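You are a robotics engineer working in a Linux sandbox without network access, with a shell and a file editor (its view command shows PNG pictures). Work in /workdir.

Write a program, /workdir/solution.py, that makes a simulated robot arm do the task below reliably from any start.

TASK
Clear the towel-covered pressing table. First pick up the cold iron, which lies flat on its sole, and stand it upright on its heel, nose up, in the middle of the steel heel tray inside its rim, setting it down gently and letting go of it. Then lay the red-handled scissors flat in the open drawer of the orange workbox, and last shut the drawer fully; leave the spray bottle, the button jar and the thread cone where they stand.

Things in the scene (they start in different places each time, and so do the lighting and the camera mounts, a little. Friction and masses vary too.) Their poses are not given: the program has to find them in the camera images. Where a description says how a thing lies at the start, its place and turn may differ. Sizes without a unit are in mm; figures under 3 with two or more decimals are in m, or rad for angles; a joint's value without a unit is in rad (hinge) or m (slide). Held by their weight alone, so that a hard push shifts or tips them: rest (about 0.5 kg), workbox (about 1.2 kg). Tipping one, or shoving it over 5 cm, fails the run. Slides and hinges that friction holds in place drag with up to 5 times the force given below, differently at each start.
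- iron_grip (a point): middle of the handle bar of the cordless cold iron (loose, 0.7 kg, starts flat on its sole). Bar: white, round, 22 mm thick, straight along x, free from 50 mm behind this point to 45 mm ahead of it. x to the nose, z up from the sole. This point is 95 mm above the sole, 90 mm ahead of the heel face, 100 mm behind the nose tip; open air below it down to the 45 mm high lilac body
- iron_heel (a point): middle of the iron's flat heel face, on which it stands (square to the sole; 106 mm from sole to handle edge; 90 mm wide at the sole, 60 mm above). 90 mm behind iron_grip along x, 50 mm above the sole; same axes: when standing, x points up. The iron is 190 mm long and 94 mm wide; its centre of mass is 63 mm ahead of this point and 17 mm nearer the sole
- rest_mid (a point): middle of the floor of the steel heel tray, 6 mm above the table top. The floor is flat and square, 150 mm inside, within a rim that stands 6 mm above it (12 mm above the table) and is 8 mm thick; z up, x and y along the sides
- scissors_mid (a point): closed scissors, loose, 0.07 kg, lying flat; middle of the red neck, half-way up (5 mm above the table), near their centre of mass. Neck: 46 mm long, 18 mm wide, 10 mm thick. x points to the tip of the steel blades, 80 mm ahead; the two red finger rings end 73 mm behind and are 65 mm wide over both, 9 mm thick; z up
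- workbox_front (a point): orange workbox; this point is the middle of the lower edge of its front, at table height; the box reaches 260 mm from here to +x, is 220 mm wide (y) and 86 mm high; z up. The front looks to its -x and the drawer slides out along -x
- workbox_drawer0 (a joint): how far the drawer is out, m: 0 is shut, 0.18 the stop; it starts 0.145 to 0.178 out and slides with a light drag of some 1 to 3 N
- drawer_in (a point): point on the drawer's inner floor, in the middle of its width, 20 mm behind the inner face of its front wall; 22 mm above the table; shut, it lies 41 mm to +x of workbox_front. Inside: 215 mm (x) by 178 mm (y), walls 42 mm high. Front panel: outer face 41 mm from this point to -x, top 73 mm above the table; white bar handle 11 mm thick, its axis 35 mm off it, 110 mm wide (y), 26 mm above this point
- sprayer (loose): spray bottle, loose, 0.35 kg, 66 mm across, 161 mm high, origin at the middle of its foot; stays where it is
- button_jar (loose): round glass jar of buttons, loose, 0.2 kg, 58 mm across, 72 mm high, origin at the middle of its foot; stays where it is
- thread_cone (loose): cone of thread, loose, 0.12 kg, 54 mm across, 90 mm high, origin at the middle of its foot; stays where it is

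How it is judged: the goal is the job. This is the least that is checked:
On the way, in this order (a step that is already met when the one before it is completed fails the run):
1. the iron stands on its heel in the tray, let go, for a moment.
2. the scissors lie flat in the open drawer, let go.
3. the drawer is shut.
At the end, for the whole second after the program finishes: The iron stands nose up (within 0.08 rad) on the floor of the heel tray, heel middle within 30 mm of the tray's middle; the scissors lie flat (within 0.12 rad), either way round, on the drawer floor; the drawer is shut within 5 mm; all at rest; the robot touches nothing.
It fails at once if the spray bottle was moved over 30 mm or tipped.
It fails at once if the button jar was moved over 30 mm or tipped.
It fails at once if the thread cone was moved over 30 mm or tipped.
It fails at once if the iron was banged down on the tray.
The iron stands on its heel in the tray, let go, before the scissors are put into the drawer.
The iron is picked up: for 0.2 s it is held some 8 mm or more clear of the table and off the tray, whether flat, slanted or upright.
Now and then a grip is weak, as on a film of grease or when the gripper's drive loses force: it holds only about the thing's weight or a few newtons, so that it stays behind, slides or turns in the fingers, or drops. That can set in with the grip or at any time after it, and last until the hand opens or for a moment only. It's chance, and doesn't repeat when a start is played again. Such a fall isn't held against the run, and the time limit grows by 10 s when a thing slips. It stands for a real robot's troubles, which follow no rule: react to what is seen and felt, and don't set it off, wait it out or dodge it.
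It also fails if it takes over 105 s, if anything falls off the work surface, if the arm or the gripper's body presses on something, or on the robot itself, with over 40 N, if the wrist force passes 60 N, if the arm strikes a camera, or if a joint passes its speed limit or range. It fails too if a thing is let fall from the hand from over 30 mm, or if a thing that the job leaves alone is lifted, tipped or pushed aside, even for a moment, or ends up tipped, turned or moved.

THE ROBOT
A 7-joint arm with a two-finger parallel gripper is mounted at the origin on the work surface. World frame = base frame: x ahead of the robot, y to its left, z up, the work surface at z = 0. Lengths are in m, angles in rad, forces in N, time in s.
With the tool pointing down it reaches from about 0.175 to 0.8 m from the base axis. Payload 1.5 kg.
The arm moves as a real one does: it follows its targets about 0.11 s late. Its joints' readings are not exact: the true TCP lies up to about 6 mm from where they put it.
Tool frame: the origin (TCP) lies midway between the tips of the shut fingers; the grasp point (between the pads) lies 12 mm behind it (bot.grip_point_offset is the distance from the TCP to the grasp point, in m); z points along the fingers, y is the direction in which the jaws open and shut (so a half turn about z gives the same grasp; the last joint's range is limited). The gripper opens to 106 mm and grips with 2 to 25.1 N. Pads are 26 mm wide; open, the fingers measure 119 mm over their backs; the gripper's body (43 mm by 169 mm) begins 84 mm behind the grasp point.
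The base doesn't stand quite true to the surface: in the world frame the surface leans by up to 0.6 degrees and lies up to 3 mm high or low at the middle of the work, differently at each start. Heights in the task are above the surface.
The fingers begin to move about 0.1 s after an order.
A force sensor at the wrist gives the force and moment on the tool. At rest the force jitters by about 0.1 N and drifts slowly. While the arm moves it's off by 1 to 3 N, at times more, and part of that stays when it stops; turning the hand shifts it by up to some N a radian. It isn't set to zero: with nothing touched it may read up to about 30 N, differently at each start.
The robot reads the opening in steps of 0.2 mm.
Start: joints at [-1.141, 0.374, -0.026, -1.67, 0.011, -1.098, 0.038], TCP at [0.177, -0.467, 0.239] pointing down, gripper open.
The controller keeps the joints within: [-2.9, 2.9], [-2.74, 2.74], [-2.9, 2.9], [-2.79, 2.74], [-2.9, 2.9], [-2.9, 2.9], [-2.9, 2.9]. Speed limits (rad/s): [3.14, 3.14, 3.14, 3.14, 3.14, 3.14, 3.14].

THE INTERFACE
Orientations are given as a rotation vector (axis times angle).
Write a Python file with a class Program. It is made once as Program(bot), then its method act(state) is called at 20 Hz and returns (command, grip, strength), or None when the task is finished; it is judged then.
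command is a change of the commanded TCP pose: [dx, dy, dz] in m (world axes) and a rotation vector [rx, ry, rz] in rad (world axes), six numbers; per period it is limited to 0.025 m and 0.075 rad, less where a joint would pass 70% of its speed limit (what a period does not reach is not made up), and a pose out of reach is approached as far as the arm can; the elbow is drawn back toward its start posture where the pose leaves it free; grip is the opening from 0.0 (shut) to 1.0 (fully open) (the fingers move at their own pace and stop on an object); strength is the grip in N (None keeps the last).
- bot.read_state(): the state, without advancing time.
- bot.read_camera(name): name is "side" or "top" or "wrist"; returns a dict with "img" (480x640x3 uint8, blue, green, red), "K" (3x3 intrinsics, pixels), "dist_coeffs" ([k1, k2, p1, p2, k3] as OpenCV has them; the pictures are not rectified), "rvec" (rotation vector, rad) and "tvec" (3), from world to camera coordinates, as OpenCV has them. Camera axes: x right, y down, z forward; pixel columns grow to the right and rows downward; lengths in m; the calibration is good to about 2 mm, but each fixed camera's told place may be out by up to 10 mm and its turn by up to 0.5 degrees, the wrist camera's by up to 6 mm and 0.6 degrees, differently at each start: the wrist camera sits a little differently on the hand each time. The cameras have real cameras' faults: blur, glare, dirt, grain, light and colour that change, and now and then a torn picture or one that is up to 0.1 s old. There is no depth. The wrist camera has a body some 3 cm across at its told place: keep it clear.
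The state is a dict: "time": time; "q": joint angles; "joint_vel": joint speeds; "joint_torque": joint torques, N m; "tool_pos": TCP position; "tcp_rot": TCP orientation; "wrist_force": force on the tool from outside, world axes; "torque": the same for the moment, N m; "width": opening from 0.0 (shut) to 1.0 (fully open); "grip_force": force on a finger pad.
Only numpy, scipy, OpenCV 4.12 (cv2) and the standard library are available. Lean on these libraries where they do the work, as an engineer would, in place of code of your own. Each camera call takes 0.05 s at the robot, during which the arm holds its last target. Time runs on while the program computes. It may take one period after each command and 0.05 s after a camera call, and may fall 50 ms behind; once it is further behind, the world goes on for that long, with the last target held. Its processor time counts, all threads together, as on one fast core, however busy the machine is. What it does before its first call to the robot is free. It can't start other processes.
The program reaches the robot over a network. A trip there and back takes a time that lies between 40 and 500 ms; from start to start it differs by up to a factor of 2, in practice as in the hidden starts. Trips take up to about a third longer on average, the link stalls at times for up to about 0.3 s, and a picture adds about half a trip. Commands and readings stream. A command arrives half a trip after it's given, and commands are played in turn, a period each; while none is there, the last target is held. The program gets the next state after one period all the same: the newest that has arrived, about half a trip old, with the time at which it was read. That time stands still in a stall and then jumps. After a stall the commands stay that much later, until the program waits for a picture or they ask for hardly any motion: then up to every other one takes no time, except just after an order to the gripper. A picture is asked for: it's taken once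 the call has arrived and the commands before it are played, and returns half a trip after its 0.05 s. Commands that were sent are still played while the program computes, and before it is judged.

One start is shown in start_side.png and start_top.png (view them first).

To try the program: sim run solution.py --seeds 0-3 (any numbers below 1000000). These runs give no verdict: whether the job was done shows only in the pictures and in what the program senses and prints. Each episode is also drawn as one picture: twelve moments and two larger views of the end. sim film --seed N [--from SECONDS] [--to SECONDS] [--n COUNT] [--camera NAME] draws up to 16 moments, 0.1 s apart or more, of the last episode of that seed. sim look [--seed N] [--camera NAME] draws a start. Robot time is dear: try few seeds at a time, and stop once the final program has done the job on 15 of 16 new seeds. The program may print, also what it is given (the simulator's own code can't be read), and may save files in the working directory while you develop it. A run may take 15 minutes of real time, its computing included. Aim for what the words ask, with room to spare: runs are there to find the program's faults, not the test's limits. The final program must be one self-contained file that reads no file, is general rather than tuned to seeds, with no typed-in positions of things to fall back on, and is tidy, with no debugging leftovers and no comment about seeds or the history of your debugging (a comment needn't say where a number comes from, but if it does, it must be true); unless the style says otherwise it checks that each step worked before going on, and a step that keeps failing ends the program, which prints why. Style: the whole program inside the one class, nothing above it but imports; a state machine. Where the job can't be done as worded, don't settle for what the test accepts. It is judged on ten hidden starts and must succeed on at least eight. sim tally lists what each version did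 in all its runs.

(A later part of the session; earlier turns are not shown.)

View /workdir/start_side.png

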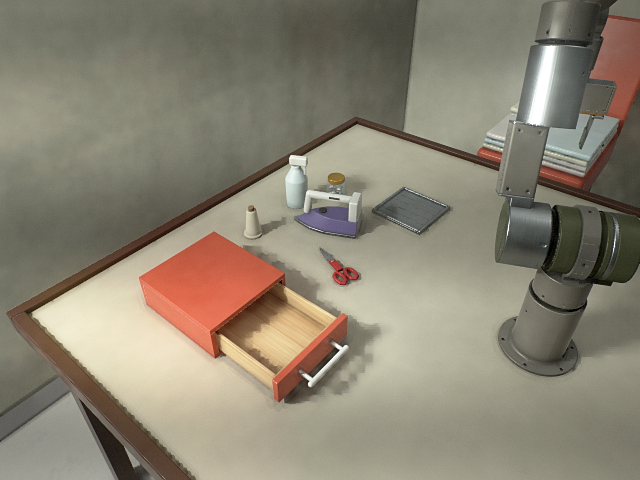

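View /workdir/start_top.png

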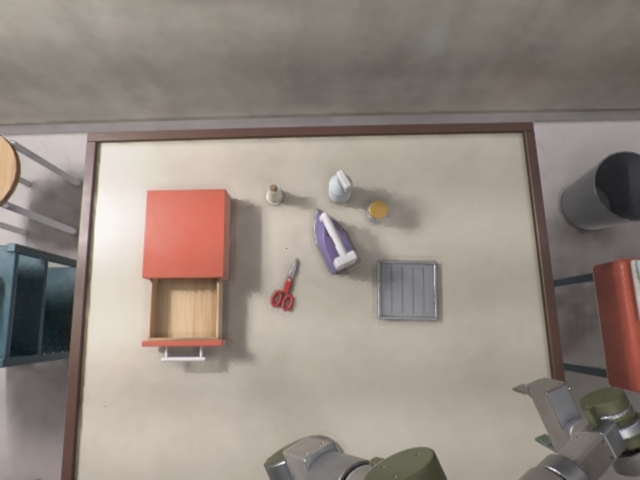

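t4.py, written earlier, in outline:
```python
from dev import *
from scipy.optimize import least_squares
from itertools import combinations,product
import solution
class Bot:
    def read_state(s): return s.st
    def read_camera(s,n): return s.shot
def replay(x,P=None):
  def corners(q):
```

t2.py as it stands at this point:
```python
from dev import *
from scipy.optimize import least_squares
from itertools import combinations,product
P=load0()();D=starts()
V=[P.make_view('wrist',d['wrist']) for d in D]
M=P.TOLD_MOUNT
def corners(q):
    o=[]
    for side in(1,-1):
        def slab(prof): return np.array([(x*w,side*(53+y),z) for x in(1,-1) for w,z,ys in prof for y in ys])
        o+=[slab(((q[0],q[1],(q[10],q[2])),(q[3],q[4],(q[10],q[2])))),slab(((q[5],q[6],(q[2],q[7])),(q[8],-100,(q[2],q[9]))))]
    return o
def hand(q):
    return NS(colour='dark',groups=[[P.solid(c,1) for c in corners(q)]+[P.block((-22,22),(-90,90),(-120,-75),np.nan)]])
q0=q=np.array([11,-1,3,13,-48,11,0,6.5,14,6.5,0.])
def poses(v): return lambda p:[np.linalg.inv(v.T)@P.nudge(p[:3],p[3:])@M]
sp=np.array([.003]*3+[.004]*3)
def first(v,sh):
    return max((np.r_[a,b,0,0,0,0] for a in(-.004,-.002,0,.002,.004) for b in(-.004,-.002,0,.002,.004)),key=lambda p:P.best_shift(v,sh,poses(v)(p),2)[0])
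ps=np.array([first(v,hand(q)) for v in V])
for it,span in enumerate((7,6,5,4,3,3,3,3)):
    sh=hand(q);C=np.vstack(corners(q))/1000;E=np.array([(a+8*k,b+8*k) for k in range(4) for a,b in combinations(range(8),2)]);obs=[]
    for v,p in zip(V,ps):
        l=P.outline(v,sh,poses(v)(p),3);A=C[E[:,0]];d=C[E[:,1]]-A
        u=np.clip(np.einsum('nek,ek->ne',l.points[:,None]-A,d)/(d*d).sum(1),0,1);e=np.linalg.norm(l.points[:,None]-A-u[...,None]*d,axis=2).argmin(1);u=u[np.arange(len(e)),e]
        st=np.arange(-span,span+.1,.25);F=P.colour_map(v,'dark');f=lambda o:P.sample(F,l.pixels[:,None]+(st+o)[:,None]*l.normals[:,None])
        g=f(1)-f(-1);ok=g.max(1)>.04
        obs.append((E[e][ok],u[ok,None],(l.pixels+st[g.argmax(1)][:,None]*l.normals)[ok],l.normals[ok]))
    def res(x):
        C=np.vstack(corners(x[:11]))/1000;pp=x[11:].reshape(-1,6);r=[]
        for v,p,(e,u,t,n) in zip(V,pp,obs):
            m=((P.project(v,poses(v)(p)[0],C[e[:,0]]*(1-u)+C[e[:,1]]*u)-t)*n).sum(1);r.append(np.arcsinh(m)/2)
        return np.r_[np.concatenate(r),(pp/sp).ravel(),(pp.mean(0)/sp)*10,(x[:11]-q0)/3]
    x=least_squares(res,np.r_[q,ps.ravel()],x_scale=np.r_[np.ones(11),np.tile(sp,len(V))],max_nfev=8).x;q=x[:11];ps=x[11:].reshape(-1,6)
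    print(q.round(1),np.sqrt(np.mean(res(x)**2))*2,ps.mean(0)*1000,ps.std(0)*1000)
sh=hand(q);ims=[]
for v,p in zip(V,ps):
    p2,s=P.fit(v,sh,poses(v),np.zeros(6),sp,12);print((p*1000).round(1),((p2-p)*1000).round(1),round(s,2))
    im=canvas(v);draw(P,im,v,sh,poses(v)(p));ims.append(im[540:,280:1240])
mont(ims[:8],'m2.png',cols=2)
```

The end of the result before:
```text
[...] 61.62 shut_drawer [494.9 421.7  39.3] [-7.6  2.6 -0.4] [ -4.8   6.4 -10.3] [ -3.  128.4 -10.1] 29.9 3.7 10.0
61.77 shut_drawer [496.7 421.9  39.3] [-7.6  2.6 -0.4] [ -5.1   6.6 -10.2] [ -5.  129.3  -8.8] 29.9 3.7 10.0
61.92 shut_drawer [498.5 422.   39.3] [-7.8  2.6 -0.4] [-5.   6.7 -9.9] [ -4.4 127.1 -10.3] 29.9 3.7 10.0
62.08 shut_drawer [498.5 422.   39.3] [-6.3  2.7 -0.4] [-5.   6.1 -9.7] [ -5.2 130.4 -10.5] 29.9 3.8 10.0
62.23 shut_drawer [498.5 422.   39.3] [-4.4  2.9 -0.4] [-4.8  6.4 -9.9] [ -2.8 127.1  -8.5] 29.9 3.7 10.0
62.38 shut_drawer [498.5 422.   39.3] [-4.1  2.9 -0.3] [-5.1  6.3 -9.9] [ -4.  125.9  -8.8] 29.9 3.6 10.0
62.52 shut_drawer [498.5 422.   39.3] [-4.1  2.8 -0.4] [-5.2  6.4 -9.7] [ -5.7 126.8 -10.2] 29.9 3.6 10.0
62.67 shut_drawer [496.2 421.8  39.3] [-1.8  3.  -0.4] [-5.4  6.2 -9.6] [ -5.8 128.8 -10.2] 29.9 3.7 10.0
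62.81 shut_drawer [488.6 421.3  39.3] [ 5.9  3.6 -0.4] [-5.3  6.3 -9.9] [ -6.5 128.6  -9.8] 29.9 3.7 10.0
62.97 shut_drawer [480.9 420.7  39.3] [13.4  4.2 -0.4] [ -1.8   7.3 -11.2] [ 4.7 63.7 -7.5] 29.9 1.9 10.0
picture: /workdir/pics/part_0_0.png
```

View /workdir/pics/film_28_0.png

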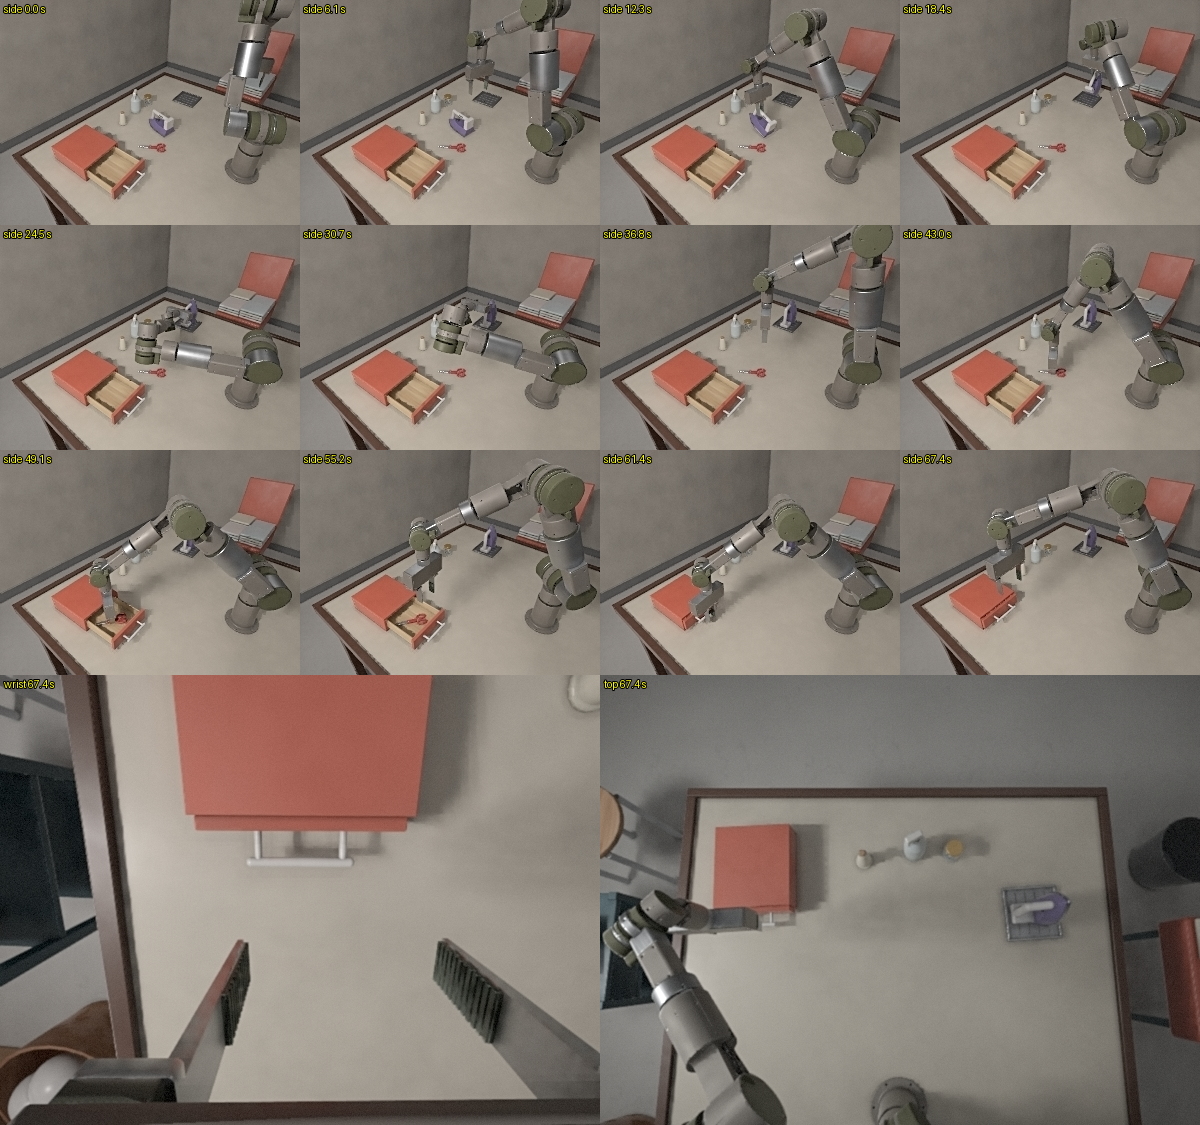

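```bash
cd /workdir; cp runs/s0.pkl data/run1.pkl; cat > t5.py <<'E'
from t4 import *
d=pickle.load(open('data/run1.pkl','rb'));P,_=replay(d['shots'][0])
def refine(V,T0,corners,paints,groups,q0,colour,po,sp,spans=(6,5,4,3,3)):
  q=q0;n=len(q);ps=np.zeros((len(V),len(sp)));groups=np.array(groups)
  shape=lambda q:NS(colour=colour,groups=[[P.solid(c,a) for c,a,g in zip(corners(q),paints,groups) if g==k] for k in range(groups.max()+1)])
  for span in spans:
    sh=shape(q);cs=corners(q);C=np.vstack(cs)/1000;o=np.cumsum([0]+[len(c) for c in cs]);E=np.array([(a+o[k],b+o[k],groups[k]) for k in range(len(cs)) for a,b in combinations(range(len(cs[k])),2) if not np.isnan(paints[k])]);obs=[]
    for i,(v,p) in enumerate(zip(V,ps)):
        l=P.outline(v,sh,po(T0[i],p),3);A_=C[E[:,0]];dd=C[E[:,1]]-A_
        u=np.clip(np.einsum('nek,ek->ne',l.points[:,None]-A_,dd)/(dd*dd).sum(1),0,1);e=(np.linalg.norm(l.points[:,None]-A_-u[...,None]*dd,axis=2)+(E[:,2]!=l.group[:,None])).argmin(1);u=u[np.arange(len(e)),e]
        st=np.arange(-span,span+.1,.25);F=P.colour_map(v,colour);f=lambda o:P.sample(F,l.pixels[:,None]+(st+o)[:,None]*l.normals[:,None])
        g=f(1)-f(-1);ok=g.max(1)>.08
        obs.append((E[e][ok],u[ok,None],(l.pixels+st[g.argmax(1)][:,None]*l.normals)[ok],l.normals[ok]))
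    def res(x):
        C=np.vstack(corners(x[:n]))/1000;pp=x[n:].reshape(-1,len(sp));r=[]
        for i,(v,p,(e,u,t,nn)) in enumerate(zip(V,pp,obs)):
          for k,T in enumerate(po(T0[i],p)):
            m=((P.project(v,T,C[e[:,0]]*(1-u)+C[e[:,1]]*u)-t)*nn).sum(1)[e[:,2]==k];r.append(np.arcsinh(m)/2)
        return np.r_[np.concatenate(r),(pp/sp).ravel(),(x[:n]-q0)/2]
    x=least_squares(res,np.r_[q,ps.ravel()],x_scale=np.r_[np.ones(n),np.tile(sp,len(V))],max_nfev=8).x;q=x[:n];ps=x[n:].reshape(-1,len(sp))
  print(q.round(1),np.sqrt(np.mean(res(x)**2))*2);print((ps*1000).round(1));sh=shape(q);ims=[]
  for i,v in enumerate(V):
    print(round(P.fit(v,sh,lambda p:po(T0[i],p),ps[i],sp,4)[1],2),end=' ');im=canvas(v);draw(P,im,v,sh,po(T0[i],ps[i]));ims.append(im)
  return ims
def get(n):
    X=[x for x in d['shots'] if x['fits'] and x['fits'][0]['colour']=='red' and x['fits'][0]['n']==n]
    return [replay(x,P)[1] for x in X],[max(x['fits'],key=lambda f:f['share'])['poses'] for x in X]
blk=lambda *a:np.array(list(product(*a)),float)
A=np.arange(8)*np.pi/4
def sc(q):
    o=[blk((-23,23),(-q[0],q[0]),(-5,5))]
    for s in(1,-1):
        o+=[np.array([(q[1]+q[3]*np.cos(a),s*q[2]+q[4]*np.sin(a),z) for a in A for z in(-1.5,1.5)]),np.array([(q[1]+q[5]*np.cos(a),s*q[2]+q[6]*np.sin(a),z) for a in A for z in(1.5,1.7)])]
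    return o
V,T=get(1);a=refine(V,T,sc,[1,1,0,1,0],[0]*5,np.array([9,-48,16.5,25.5,16.5,15,7]),'red',lambda T,p:[T[0]@P.nudge(p[:3],p[3:])],np.array([.005]*3+[.03]*3))
def bx(q):
    return [blk((q[0],260),(-110,110),(q[1],86)),blk((q[0],260),(-110,-q[2]),(0,q[1])),blk((q[0],260),(q[2],110),(0,q[1])),blk((250,260),(-102,102),(0,78)),blk((q[0],250),(-102,102),(0,10)),
      blk((0,q[3]),(-q[4],q[4]),(q[5],73)),blk((q[3],240),(-q[6],q[6]),(14,64)),blk((-40,0),(-55,55),(42,54))]
V,T=get(2)
T=[[t[0]@P.pose((-.013,0,0)),t[1]] for t in T]
for t in T[-2:]: t[0]=t[1].copy()
def po(T,p):
    M=T[0]@P.nudge(p[:3],p[3:6])@np.linalg.inv(T[0]);return [M@T[0],M@T[1]@P.pose((p[6],0,0))]
b=refine(V,T,bx,[1,1,1,1,np.nan,1,0,np.nan],[0]*5+[1]*3,np.array([13,78,102,13,108,8,97.]),'red',po,np.array([.005]*3+[.01]*3+[.005]))
mont([a[2][200:,400:1040],a[4][200:,400:1040],a[5][200:,400:1040],b[0][:760,320:960],b[2][:760,320:960],b[4][:760,320:960]])
E
OMP_NUM_THREADS=1 python3 t5.py
```

View /workdir/m.png

View /workdir/pics/part_0_0.png

```text
[  8.7 -46.8  17.   26.   16.6  15.7   6.9] 0.5655469372881622
[[ -1.5  -0.   -3.2   2.6  -5.8  -0.4]
 [ -1.3   0.   -2.8   2.   -3.    1.3]
 [ -2.8  -0.4  -3.2 -12.3   4.4  -6.5]
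 [ -4.8  -0.8  -5.6 -10.1   1.9  -3.2]
 [ -5.8  -0.7  -5.   -3.4 -27.7   1. ]
 [ -0.8  -0.1  -0.1  19.4  -8.7   4.2]
 [ -1.2   0.   -2.3   1.2  -5.2  -0.4]
 [ -1.1   0.   -2.2   0.7  -4.9  -0.8]]
1.0 1.0 0.92 0.92 0.92 0.87 1.0 1.0 [ 13.1  77.3 102.   13.5 106.2   8.   95.6] 0.38356057986524766
[[-0.2  0.2  1.8  6.4 -1.7 -1.   0.7]
 [-0.2  0.3  2.1  7.1 -1.6 -1.4  0.9]
 [-0.2  0.3  1.7  8.5 -2.4 -1.3  0.7]
 [-0.3  0.3  1.7  6.8 -1.2 -1.5  0.7]
 [ 0.6  0.   0.2  0.7  0.6  0.1 -1.5]
 [ 0.8  0.1  0.1  0.7  0.8 -0.4 -1.7]]
0.98 0.97 0.98 0.98 0.74 0.82
```

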